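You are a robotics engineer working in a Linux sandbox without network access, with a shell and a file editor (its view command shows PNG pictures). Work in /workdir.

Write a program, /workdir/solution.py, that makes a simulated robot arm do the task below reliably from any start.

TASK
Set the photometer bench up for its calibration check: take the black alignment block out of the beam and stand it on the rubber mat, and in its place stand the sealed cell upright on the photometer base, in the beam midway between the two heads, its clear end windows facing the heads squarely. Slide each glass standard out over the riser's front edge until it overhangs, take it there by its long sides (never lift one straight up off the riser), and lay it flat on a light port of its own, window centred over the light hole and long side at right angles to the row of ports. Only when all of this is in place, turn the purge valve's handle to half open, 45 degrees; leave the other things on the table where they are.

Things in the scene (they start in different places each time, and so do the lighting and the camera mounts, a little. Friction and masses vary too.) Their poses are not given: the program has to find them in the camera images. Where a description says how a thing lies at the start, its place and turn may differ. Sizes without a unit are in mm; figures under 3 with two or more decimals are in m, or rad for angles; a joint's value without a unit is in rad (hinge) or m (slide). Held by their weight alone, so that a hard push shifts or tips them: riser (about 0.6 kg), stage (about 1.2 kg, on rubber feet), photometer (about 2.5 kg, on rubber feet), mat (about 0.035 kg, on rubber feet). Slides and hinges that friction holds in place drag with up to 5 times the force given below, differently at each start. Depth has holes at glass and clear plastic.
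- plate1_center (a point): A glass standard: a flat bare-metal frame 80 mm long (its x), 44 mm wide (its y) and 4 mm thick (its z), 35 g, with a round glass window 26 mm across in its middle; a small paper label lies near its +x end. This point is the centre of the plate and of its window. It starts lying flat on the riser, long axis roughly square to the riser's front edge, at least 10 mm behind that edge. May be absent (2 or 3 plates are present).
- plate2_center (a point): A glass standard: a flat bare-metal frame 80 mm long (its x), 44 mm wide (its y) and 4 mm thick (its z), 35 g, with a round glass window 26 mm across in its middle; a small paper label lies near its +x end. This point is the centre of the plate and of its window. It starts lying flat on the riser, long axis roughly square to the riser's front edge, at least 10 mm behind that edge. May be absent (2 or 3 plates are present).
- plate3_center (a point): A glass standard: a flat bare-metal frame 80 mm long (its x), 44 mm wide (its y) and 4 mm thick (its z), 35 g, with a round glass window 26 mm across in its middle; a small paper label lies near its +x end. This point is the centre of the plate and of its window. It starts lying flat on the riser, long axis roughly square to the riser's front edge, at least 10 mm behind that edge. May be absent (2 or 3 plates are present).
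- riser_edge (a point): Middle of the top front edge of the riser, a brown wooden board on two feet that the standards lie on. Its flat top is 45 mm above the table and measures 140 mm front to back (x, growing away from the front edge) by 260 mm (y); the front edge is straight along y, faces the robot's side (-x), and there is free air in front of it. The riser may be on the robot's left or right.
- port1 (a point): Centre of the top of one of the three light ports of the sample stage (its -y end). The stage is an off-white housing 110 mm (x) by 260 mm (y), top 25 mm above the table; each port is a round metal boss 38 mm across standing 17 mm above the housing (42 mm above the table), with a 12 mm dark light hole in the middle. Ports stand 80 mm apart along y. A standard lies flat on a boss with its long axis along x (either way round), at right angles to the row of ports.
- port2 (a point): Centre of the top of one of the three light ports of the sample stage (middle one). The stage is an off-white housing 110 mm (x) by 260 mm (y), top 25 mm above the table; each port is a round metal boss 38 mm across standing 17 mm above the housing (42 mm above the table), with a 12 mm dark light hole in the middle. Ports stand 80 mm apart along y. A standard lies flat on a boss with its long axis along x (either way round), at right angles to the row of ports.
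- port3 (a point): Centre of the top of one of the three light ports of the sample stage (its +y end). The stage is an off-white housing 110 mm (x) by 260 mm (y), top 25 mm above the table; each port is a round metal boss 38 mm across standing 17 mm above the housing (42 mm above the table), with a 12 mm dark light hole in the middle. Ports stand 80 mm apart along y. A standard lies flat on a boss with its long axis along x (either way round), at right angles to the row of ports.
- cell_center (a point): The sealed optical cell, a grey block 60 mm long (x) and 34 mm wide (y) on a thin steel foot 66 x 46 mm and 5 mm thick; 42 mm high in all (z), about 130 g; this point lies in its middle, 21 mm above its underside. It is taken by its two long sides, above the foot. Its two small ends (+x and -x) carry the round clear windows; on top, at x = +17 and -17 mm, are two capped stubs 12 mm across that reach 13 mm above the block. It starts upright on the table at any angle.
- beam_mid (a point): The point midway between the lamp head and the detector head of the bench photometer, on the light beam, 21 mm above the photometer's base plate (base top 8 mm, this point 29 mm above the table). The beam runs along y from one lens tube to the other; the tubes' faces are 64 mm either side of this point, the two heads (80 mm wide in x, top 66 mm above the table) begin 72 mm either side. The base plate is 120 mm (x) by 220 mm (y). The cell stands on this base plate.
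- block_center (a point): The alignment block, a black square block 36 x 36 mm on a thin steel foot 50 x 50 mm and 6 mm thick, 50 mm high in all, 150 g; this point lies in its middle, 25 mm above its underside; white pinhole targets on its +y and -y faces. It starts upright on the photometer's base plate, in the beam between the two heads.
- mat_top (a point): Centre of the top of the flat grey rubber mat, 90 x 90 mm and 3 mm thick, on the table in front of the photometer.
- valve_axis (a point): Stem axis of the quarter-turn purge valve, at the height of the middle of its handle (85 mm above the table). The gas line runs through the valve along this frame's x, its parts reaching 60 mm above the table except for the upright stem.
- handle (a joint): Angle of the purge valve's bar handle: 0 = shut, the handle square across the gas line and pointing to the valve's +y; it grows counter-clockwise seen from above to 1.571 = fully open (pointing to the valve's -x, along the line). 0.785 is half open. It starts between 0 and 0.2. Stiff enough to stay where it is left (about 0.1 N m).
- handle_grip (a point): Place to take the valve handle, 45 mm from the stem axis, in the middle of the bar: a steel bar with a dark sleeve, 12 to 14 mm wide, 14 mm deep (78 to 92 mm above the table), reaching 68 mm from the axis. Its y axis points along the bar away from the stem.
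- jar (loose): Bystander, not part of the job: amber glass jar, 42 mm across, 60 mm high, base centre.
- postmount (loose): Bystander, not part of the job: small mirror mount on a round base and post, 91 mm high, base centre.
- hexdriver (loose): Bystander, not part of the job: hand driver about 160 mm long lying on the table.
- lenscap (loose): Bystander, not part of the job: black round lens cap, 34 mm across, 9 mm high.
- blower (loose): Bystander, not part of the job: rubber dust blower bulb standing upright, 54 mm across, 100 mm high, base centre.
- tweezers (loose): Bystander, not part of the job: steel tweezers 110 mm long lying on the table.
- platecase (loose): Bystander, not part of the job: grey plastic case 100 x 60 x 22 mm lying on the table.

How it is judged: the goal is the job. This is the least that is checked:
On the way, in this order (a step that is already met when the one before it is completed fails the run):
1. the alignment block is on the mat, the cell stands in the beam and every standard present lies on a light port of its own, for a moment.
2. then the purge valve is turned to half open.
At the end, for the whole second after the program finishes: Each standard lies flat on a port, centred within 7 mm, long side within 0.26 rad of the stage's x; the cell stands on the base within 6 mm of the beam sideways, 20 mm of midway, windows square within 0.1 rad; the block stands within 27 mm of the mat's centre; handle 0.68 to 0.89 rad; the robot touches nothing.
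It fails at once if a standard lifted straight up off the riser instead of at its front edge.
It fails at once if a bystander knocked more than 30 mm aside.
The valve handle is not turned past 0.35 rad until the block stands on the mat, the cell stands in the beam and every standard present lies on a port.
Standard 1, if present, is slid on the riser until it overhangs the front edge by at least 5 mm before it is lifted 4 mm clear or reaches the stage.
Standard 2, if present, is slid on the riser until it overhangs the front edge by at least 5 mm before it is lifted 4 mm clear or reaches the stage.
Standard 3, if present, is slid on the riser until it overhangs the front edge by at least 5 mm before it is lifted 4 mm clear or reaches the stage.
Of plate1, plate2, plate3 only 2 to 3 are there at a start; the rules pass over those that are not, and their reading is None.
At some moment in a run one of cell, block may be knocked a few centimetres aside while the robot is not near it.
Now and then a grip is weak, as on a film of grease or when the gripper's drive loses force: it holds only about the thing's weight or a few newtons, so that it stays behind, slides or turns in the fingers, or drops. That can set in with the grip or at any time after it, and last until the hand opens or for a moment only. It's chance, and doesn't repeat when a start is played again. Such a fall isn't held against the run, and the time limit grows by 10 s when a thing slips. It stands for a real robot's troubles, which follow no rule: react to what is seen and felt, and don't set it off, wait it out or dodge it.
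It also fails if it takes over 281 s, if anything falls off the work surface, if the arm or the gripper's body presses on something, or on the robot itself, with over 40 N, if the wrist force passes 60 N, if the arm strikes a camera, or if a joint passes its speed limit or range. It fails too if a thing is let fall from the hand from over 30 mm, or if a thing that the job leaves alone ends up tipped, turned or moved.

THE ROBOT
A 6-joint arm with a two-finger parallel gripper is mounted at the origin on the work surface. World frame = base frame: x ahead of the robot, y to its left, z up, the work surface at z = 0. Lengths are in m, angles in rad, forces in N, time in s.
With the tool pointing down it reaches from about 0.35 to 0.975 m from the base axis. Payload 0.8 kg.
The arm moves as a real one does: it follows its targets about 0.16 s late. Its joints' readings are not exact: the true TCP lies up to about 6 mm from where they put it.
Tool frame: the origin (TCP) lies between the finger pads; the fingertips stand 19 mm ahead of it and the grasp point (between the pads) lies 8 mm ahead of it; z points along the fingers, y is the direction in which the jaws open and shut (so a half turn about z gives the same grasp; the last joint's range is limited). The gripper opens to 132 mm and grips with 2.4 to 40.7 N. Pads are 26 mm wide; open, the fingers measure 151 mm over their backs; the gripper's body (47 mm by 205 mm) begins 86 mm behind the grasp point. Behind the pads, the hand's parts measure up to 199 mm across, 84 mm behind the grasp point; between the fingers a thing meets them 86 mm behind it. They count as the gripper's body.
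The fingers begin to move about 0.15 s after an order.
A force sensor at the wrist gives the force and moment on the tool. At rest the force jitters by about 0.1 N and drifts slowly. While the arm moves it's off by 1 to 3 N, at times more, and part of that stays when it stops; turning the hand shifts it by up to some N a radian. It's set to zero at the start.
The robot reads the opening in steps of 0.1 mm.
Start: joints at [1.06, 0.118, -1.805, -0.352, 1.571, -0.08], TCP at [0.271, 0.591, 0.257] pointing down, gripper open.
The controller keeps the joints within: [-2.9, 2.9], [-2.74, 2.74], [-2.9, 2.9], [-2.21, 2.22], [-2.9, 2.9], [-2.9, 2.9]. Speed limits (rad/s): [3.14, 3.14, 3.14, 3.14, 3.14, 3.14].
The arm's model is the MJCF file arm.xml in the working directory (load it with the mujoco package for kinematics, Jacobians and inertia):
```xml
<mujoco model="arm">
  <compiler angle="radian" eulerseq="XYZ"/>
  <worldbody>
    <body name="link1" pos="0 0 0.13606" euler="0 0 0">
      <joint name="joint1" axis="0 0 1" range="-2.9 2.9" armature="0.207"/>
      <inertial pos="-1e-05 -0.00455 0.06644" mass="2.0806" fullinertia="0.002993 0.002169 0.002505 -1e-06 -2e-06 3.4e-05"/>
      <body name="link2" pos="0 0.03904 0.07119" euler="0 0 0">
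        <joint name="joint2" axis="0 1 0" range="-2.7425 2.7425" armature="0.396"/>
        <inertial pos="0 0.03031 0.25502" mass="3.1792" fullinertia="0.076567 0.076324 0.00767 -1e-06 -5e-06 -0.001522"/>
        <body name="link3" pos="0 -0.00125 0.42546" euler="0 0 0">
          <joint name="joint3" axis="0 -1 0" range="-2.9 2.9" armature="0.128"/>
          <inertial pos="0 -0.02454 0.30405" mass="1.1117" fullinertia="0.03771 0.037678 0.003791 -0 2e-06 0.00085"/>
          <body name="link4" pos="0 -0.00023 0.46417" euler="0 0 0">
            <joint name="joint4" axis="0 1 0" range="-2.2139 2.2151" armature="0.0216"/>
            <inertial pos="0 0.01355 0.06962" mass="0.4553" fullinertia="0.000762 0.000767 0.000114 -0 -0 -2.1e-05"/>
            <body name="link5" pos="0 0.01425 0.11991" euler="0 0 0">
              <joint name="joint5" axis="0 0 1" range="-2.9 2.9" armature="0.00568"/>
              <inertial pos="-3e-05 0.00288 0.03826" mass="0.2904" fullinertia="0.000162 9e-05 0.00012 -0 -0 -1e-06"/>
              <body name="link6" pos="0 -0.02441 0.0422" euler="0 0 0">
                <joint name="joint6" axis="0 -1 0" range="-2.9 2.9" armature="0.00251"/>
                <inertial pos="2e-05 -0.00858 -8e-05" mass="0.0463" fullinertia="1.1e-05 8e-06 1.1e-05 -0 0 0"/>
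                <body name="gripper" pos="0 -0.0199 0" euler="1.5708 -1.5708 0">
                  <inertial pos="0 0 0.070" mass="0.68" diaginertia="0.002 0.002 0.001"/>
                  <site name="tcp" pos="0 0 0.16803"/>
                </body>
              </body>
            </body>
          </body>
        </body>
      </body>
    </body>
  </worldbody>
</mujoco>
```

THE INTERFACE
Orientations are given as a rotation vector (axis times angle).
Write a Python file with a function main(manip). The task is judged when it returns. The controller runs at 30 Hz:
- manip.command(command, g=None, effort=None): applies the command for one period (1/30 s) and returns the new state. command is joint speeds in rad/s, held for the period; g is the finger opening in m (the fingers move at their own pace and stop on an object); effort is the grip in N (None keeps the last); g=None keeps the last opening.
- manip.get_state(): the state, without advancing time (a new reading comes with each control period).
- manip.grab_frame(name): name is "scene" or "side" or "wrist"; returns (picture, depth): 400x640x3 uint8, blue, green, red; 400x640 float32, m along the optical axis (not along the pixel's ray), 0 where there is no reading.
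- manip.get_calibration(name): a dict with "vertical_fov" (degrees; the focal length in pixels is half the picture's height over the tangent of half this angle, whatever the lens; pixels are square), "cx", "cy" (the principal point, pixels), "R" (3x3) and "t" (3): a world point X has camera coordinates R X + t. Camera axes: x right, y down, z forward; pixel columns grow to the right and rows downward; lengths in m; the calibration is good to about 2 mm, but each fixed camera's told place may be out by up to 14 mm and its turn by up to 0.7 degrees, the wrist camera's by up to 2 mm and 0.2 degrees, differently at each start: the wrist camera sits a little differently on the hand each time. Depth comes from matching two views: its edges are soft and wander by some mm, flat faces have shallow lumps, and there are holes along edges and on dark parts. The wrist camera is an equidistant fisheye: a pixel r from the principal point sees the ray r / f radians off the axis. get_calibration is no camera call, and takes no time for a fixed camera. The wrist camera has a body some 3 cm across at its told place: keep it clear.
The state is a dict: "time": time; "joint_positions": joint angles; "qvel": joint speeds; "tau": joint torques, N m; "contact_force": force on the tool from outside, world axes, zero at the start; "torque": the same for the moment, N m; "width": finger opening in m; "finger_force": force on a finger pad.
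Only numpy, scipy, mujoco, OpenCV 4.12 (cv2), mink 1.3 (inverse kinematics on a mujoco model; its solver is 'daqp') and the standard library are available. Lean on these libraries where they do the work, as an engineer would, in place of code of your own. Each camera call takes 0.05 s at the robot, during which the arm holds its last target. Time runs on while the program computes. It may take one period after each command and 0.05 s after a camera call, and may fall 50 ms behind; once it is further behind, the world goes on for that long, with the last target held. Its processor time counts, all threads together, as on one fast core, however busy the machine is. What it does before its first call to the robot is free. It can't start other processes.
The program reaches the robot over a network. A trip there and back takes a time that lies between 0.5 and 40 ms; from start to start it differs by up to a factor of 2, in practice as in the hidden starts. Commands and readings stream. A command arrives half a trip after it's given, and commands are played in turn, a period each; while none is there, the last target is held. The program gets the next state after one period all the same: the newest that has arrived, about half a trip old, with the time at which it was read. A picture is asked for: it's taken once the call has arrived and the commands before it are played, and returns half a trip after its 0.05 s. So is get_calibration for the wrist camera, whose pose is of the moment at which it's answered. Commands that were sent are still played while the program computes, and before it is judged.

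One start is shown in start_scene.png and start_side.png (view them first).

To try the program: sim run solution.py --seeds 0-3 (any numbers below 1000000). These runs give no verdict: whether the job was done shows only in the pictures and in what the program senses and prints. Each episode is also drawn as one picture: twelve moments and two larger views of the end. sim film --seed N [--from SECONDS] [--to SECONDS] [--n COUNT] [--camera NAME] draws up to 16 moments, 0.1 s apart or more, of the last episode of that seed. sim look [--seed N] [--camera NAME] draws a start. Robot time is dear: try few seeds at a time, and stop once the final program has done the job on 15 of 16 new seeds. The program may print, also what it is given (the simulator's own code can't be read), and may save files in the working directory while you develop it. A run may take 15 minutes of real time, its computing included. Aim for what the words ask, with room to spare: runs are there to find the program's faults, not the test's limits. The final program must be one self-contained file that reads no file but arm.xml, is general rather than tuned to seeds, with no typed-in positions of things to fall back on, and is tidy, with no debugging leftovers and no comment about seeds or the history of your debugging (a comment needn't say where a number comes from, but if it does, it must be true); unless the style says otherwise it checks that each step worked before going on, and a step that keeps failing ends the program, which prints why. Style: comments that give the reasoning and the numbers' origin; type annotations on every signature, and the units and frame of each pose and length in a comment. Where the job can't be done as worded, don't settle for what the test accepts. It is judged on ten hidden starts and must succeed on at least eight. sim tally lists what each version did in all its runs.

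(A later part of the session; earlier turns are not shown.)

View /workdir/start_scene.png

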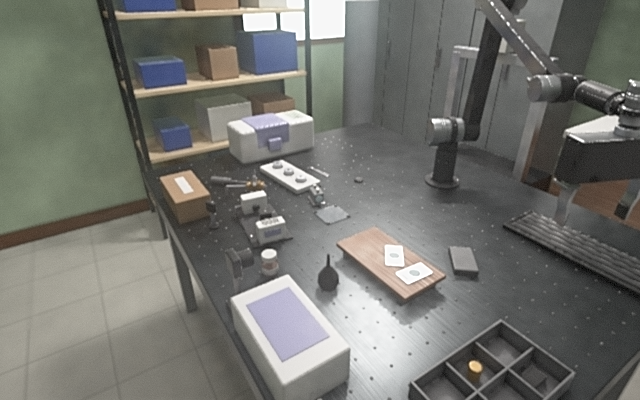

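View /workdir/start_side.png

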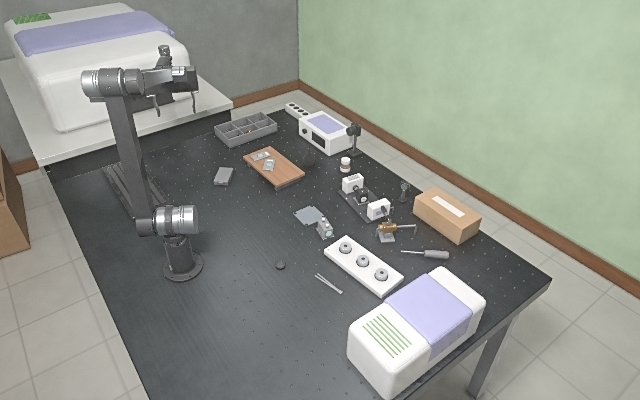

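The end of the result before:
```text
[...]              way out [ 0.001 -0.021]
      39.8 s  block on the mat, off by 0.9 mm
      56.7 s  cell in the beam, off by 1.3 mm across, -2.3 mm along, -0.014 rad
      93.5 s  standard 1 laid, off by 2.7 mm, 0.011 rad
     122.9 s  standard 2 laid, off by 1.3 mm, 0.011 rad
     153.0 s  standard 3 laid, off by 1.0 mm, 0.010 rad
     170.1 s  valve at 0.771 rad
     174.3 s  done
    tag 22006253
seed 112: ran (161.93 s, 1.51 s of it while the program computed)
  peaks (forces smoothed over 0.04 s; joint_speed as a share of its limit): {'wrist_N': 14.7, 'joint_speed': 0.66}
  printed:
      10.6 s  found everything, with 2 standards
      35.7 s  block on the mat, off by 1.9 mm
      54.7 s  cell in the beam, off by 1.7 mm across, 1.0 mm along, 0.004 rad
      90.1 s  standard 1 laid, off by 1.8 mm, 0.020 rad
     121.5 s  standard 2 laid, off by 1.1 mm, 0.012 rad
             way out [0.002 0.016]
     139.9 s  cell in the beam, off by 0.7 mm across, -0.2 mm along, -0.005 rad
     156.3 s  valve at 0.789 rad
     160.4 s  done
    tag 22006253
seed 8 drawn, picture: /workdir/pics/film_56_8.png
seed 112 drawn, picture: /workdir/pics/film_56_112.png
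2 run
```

```bash
cd /workdir; sim run solution.py --seeds 200-207 | grep -v drawn; sim tally | tail -1
```

```text
seed 200: ran (174.03 s, 1.52 s of it while the program computed)
  peaks (forces smoothed over 0.04 s; joint_speed as a share of its limit): {'wrist_N': 14.85, 'joint_speed': 0.53}
  printed:
      10.6 s  found everything, with 3 standards
      35.4 s  block on the mat, off by 1.1 mm
      54.6 s  cell in the beam, off by 1.8 mm across, 0.1 mm along, 0.026 rad
      91.0 s  standard 1 laid, off by 1.6 mm, 0.008 rad
     121.4 s  standard 2 laid, off by 1.2 mm, 0.001 rad
     150.9 s  standard 3 laid, off by 1.6 mm, 0.016 rad
     168.2 s  valve at 0.783 rad
     172.7 s  done
seed 201: ran (144.48 s, 1.52 s of it while the program computed)
  peaks (forces smoothed over 0.04 s; joint_speed as a share of its limit): {'wrist_N': 15.4, 'joint_speed': 0.54}
  printed:
      10.6 s  found everything, with 2 standards
      39.5 s  block on the mat, off by 1.0 mm
      58.8 s  cell in the beam, off by 0.6 mm across, 0.7 mm along, 0.024 rad
      92.0 s  standard 1 laid, off by 1.2 mm, 0.011 rad
     121.2 s  standard 2 laid, off by 1.6 mm, 0.020 rad
     139.0 s  valve at 0.779 rad
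     143.2 s  done
seed 202: ran (192.57 s, 1.88 s of it while the program computed)
  peaks (forces smoothed over 0.04 s; joint_speed as a share of its limit): {'wrist_N': 15.07, 'joint_speed': 0.5}
  printed:
      10.6 s  found everything, with 3 standards
      34.8 s  block on the mat, off by 0.9 mm
      54.2 s  cell in the beam, off by 1.8 mm across, -0.9 mm along, 0.002 rad
      92.0 s  standard 1 laid, off by 1.6 mm, 0.014 rad
     109.9 s  could not lay a standard on its port: it slipped out of the fingers
     118.8 s  could not lay a standard on its port: it slipped out of the fingers
     139.7 s  standard 2 laid, off by 1.3 mm, 0.001 rad
     170.3 s  standard 3 laid, off by 1.3 mm, 0.017 rad
     187.2 s  valve at 0.787 rad
     191.2 s  done
seed 203: ran (153.26 s, 1.3 s of it while the program computed)
  peaks (forces smoothed over 0.04 s; joint_speed as a share of its limit): {'wrist_N': 14.17, 'joint_speed': 0.65}
  printed:
      10.6 s  found everything, with 2 standards
      35.5 s  block on the mat, off by 2.5 mm
      55.0 s  cell in the beam, off by 1.6 mm across, 0.6 mm along, -0.015 rad
      76.9 s  could not lay a standard on its port: it slipped out of the fingers
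      98.5 s  standard 1 laid, off by 1.3 mm, 0.029 rad
     130.4 s  standard 2 laid, off by 0.7 mm, 0.014 rad
     147.5 s  valve at 0.794 rad
     152.0 s  done
seed 204: ran (177.86 s, 1.43 s of it while the program computed)
  peaks (forces smoothed over 0.04 s; joint_speed as a share of its limit): {'wrist_N': 15.17, 'joint_speed': 0.55}
  printed:
      10.6 s  found everything, with 3 standards
      35.1 s  block on the mat, off by 0.4 mm
      55.8 s  cell in the beam, off by 1.1 mm across, -0.5 mm along, -0.008 rad
      91.6 s  standard 1 laid, off by 1.5 mm, 0.006 rad
     122.4 s  standard 2 laid, off by 0.8 mm, 0.014 rad
     152.5 s  standard 3 laid, off by 0.5 mm, 0.001 rad
     171.9 s  valve at 0.807 rad
     176.5 s  done
seed 205: ran (147.16 s, 1.02 s of it while the program computed)
  peaks (forces smoothed over 0.04 s; joint_speed as a share of its limit): {'wrist_N': 12.33, 'joint_speed': 0.56}
  printed:
      10.6 s  found everything, with 2 standards
      35.2 s  block on the mat, off by 1.1 mm
      55.4 s  cell in the beam, off by 1.2 mm across, 0.0 mm along, -0.014 rad
      89.9 s  standard 1 laid, off by 1.5 mm, 0.031 rad
     120.9 s  standard 2 laid, off by 1.1 mm, 0.034 rad
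     141.0 s  valve at 0.779 rad
     145.9 s  done
seed 206: ran (159.49 s, 1.43 s of it while the program computed)
  peaks (forces smoothed over 0.04 s; joint_speed as a share of its limit): {'wrist_N': 18.57, 'joint_speed': 0.52}
  printed:
      10.6 s  found everything, with 2 standards
      35.9 s  block on the mat, off by 0.5 mm
      52.9 s  cell in the beam, off by 1.1 mm across, 0.7 mm along, 0.010 rad
      85.9 s  standard 1 laid, off by 1.4 mm, 0.016 rad
     117.6 s  standard 2 laid, off by 1.1 mm, 0.016 rad
     132.9 s  block on the mat, off by 3.5 mm
     153.1 s  valve at 0.811 rad
     158.2 s  done
seed 207: ran (139.71 s, 1.3 s of it while the program computed)
  peaks (forces smoothed over 0.04 s; joint_speed as a share of its limit): {'wrist_N': 15.69, 'joint_speed': 0.54}
  printed:
      10.6 s  found everything, with 2 standards
      35.0 s  block on the mat, off by 0.6 mm
      53.4 s  cell in the beam, off by 2.0 mm across, 0.1 mm along, -0.013 rad
      86.0 s  standard 1 laid, off by 0.8 mm, 0.014 rad
     114.5 s  standard 2 laid, off by 0.6 mm, 0.021 rad
     133.3 s  valve at 0.786 rad
     138.4 s  done
8 run
version 20, solution.py as it stands: 8 runs, on seeds 200-207; peak wrist force 19 N, highest fall 0 mm, largest shift of a thing to be left alone 17 mm
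```

```bash
cd /workdir; ls -t pics | head -8; python3 - <<'E'
import cv2,glob,numpy as np,os,subprocess
rows=[]
for s in range(200,208):
    f=sorted(glob.glob('pics/film_*_%d.png'%s),key=os.path.getmtime)[-1]; im=cv2.imread(f)
    a,b=im[0:225,0:300],im[450:675,900:1200]
    d=cv2.absdiff(a,b).max(2); rows.append(np.hstack([cv2.resize(x[70:200,60:260],None,fx=2.4,fy=2.4,interpolation=cv2.INTER_CUBIC) for x in (a,b)]))
cv2.imwrite('dev/a.png',np.vstack([np.hstack(rows[i:i+2]) for i in range(0,8,2)]))
E
sim film --seed 206 --from 36 --to 134 --n 16 --camera side
```

View /workdir/dev/a.png

```text
film_64_207.png
film_64_206.png
film_64_205.png
film_64_204.png
film_64_203.png
film_64_202.png
film_64_201.png
film_64_200.png
picture: /workdir/pics/part_8_206.png
```

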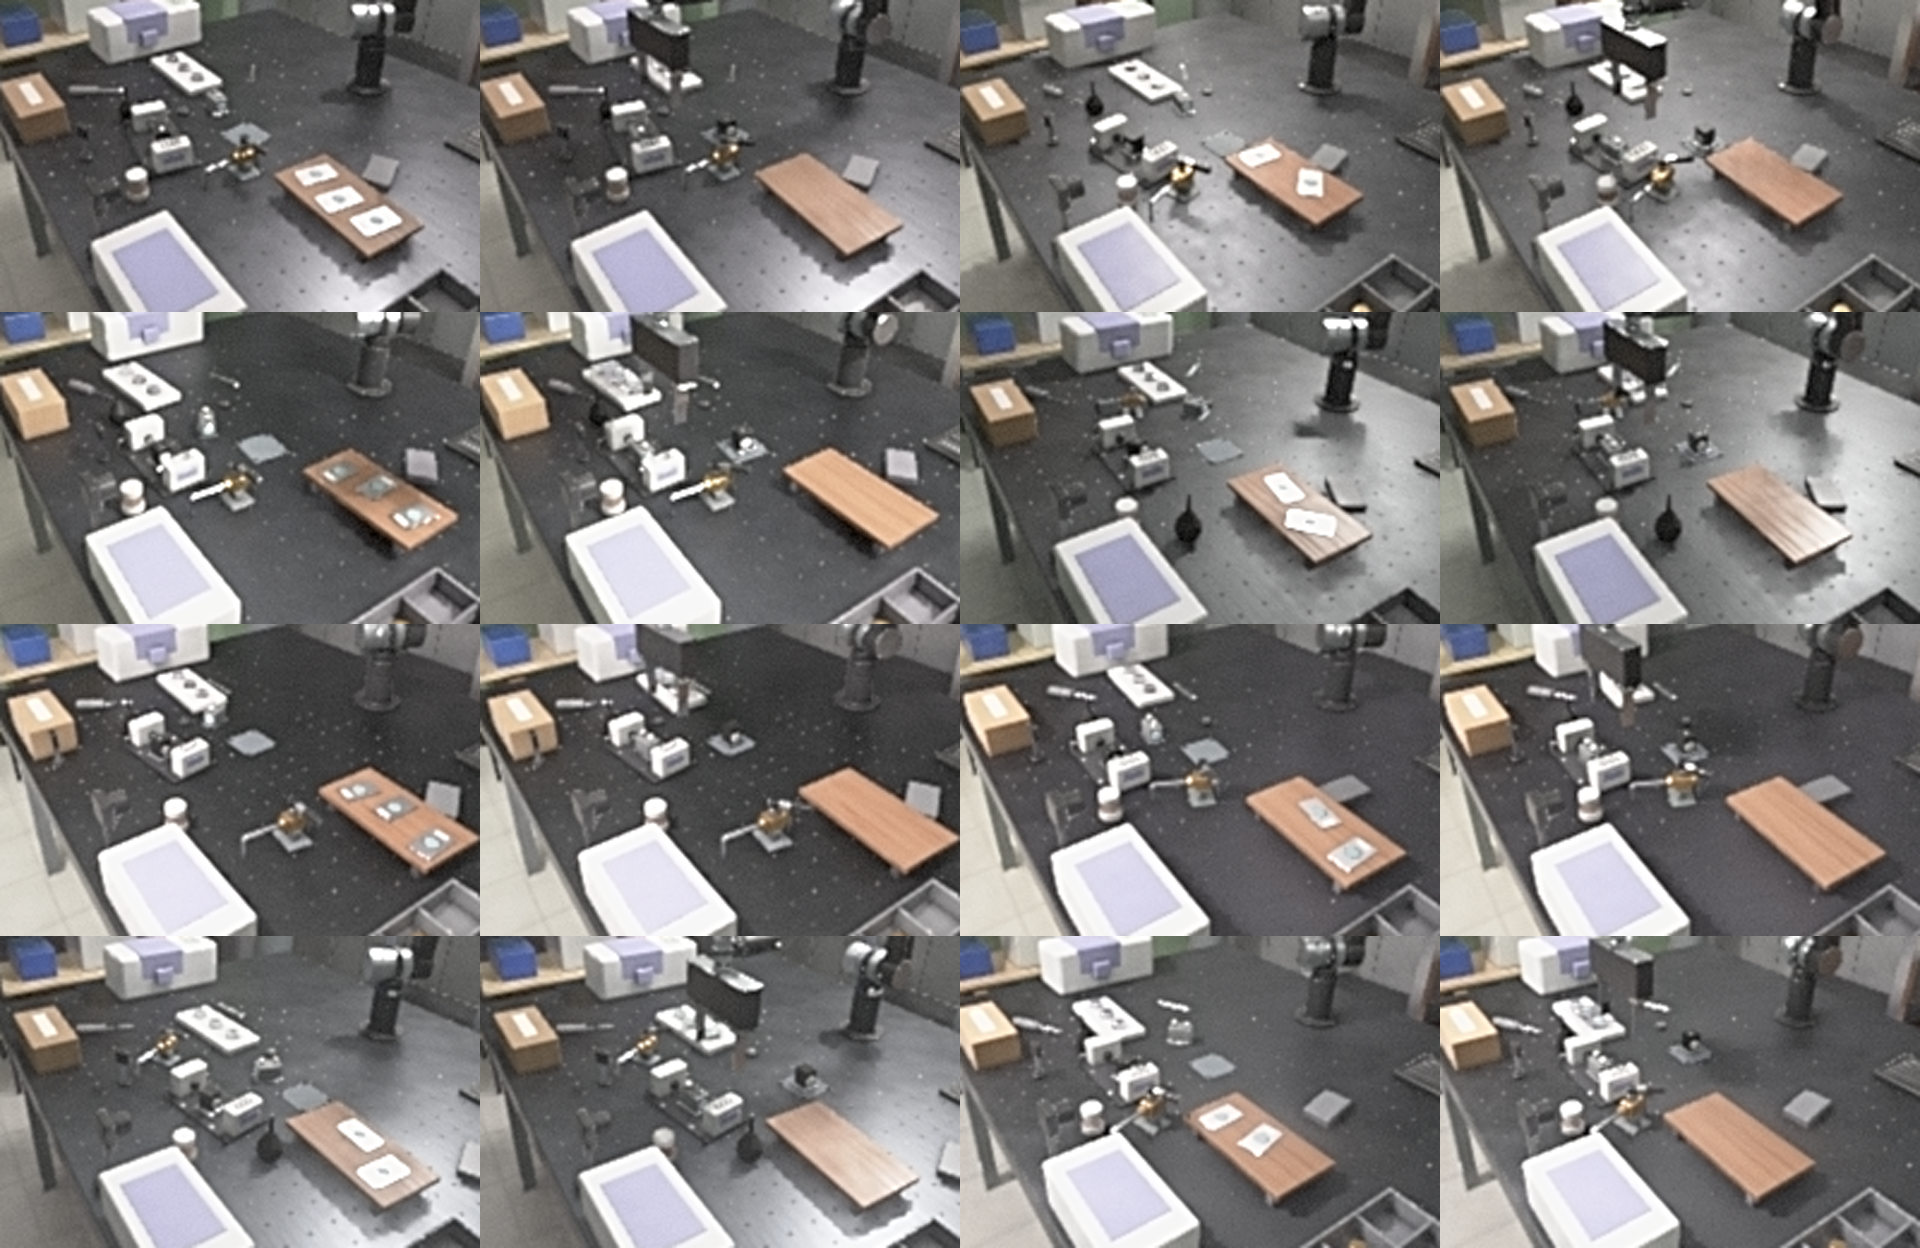

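```bash
cd /workdir; for s in 200 201 202 203 204 205 206 207; do sim film --seed $s --from 0 --to 300 --n 2 --camera side; done > dev/f.txt; cat dev/f.txt; python3 - <<'E'
import cv2,numpy as np
T=[]
for l in open('dev/f.txt'):
    im=cv2.imread(l.split()[-1]); h,w=im.shape[:2]; a,b=im[:,:w//2],im[:,w//2:]
    ga,gb=[cv2.cvtColor(x,6) for x in (a,b)]; o=np.dstack([gb,gb,ga]); o=(255*(o/255.)**.7).astype(np.uint8)
    T.append(cv2.resize(o[int(h*.3):int(h*.8),int(w/2*.27):int(w/2*.85)],(900,580),interpolation=cv2.INTER_CUBIC))
print(im.shape)
cv2.imwrite('dev/a.png',np.vstack([np.hstack(T[i:i+2]) for i in (0,2)])); cv2.imwrite('dev/b.png',np.vstack([np.hstack(T[i:i+2]) for i in (4,6)]))
E
```

View /workdir/dev/a.png

View /workdir/dev/b.png

```text
picture: /workdir/pics/part_9_200.png
picture: /workdir/pics/part_10_201.png
picture: /workdir/pics/part_11_202.png
picture: /workdir/pics/part_12_203.png
picture: /workdir/pics/part_13_204.png
picture: /workdir/pics/part_14_205.png
picture: /workdir/pics/part_15_206.png
picture: /workdir/pics/part_16_207.png
(450, 1200, 3)
```

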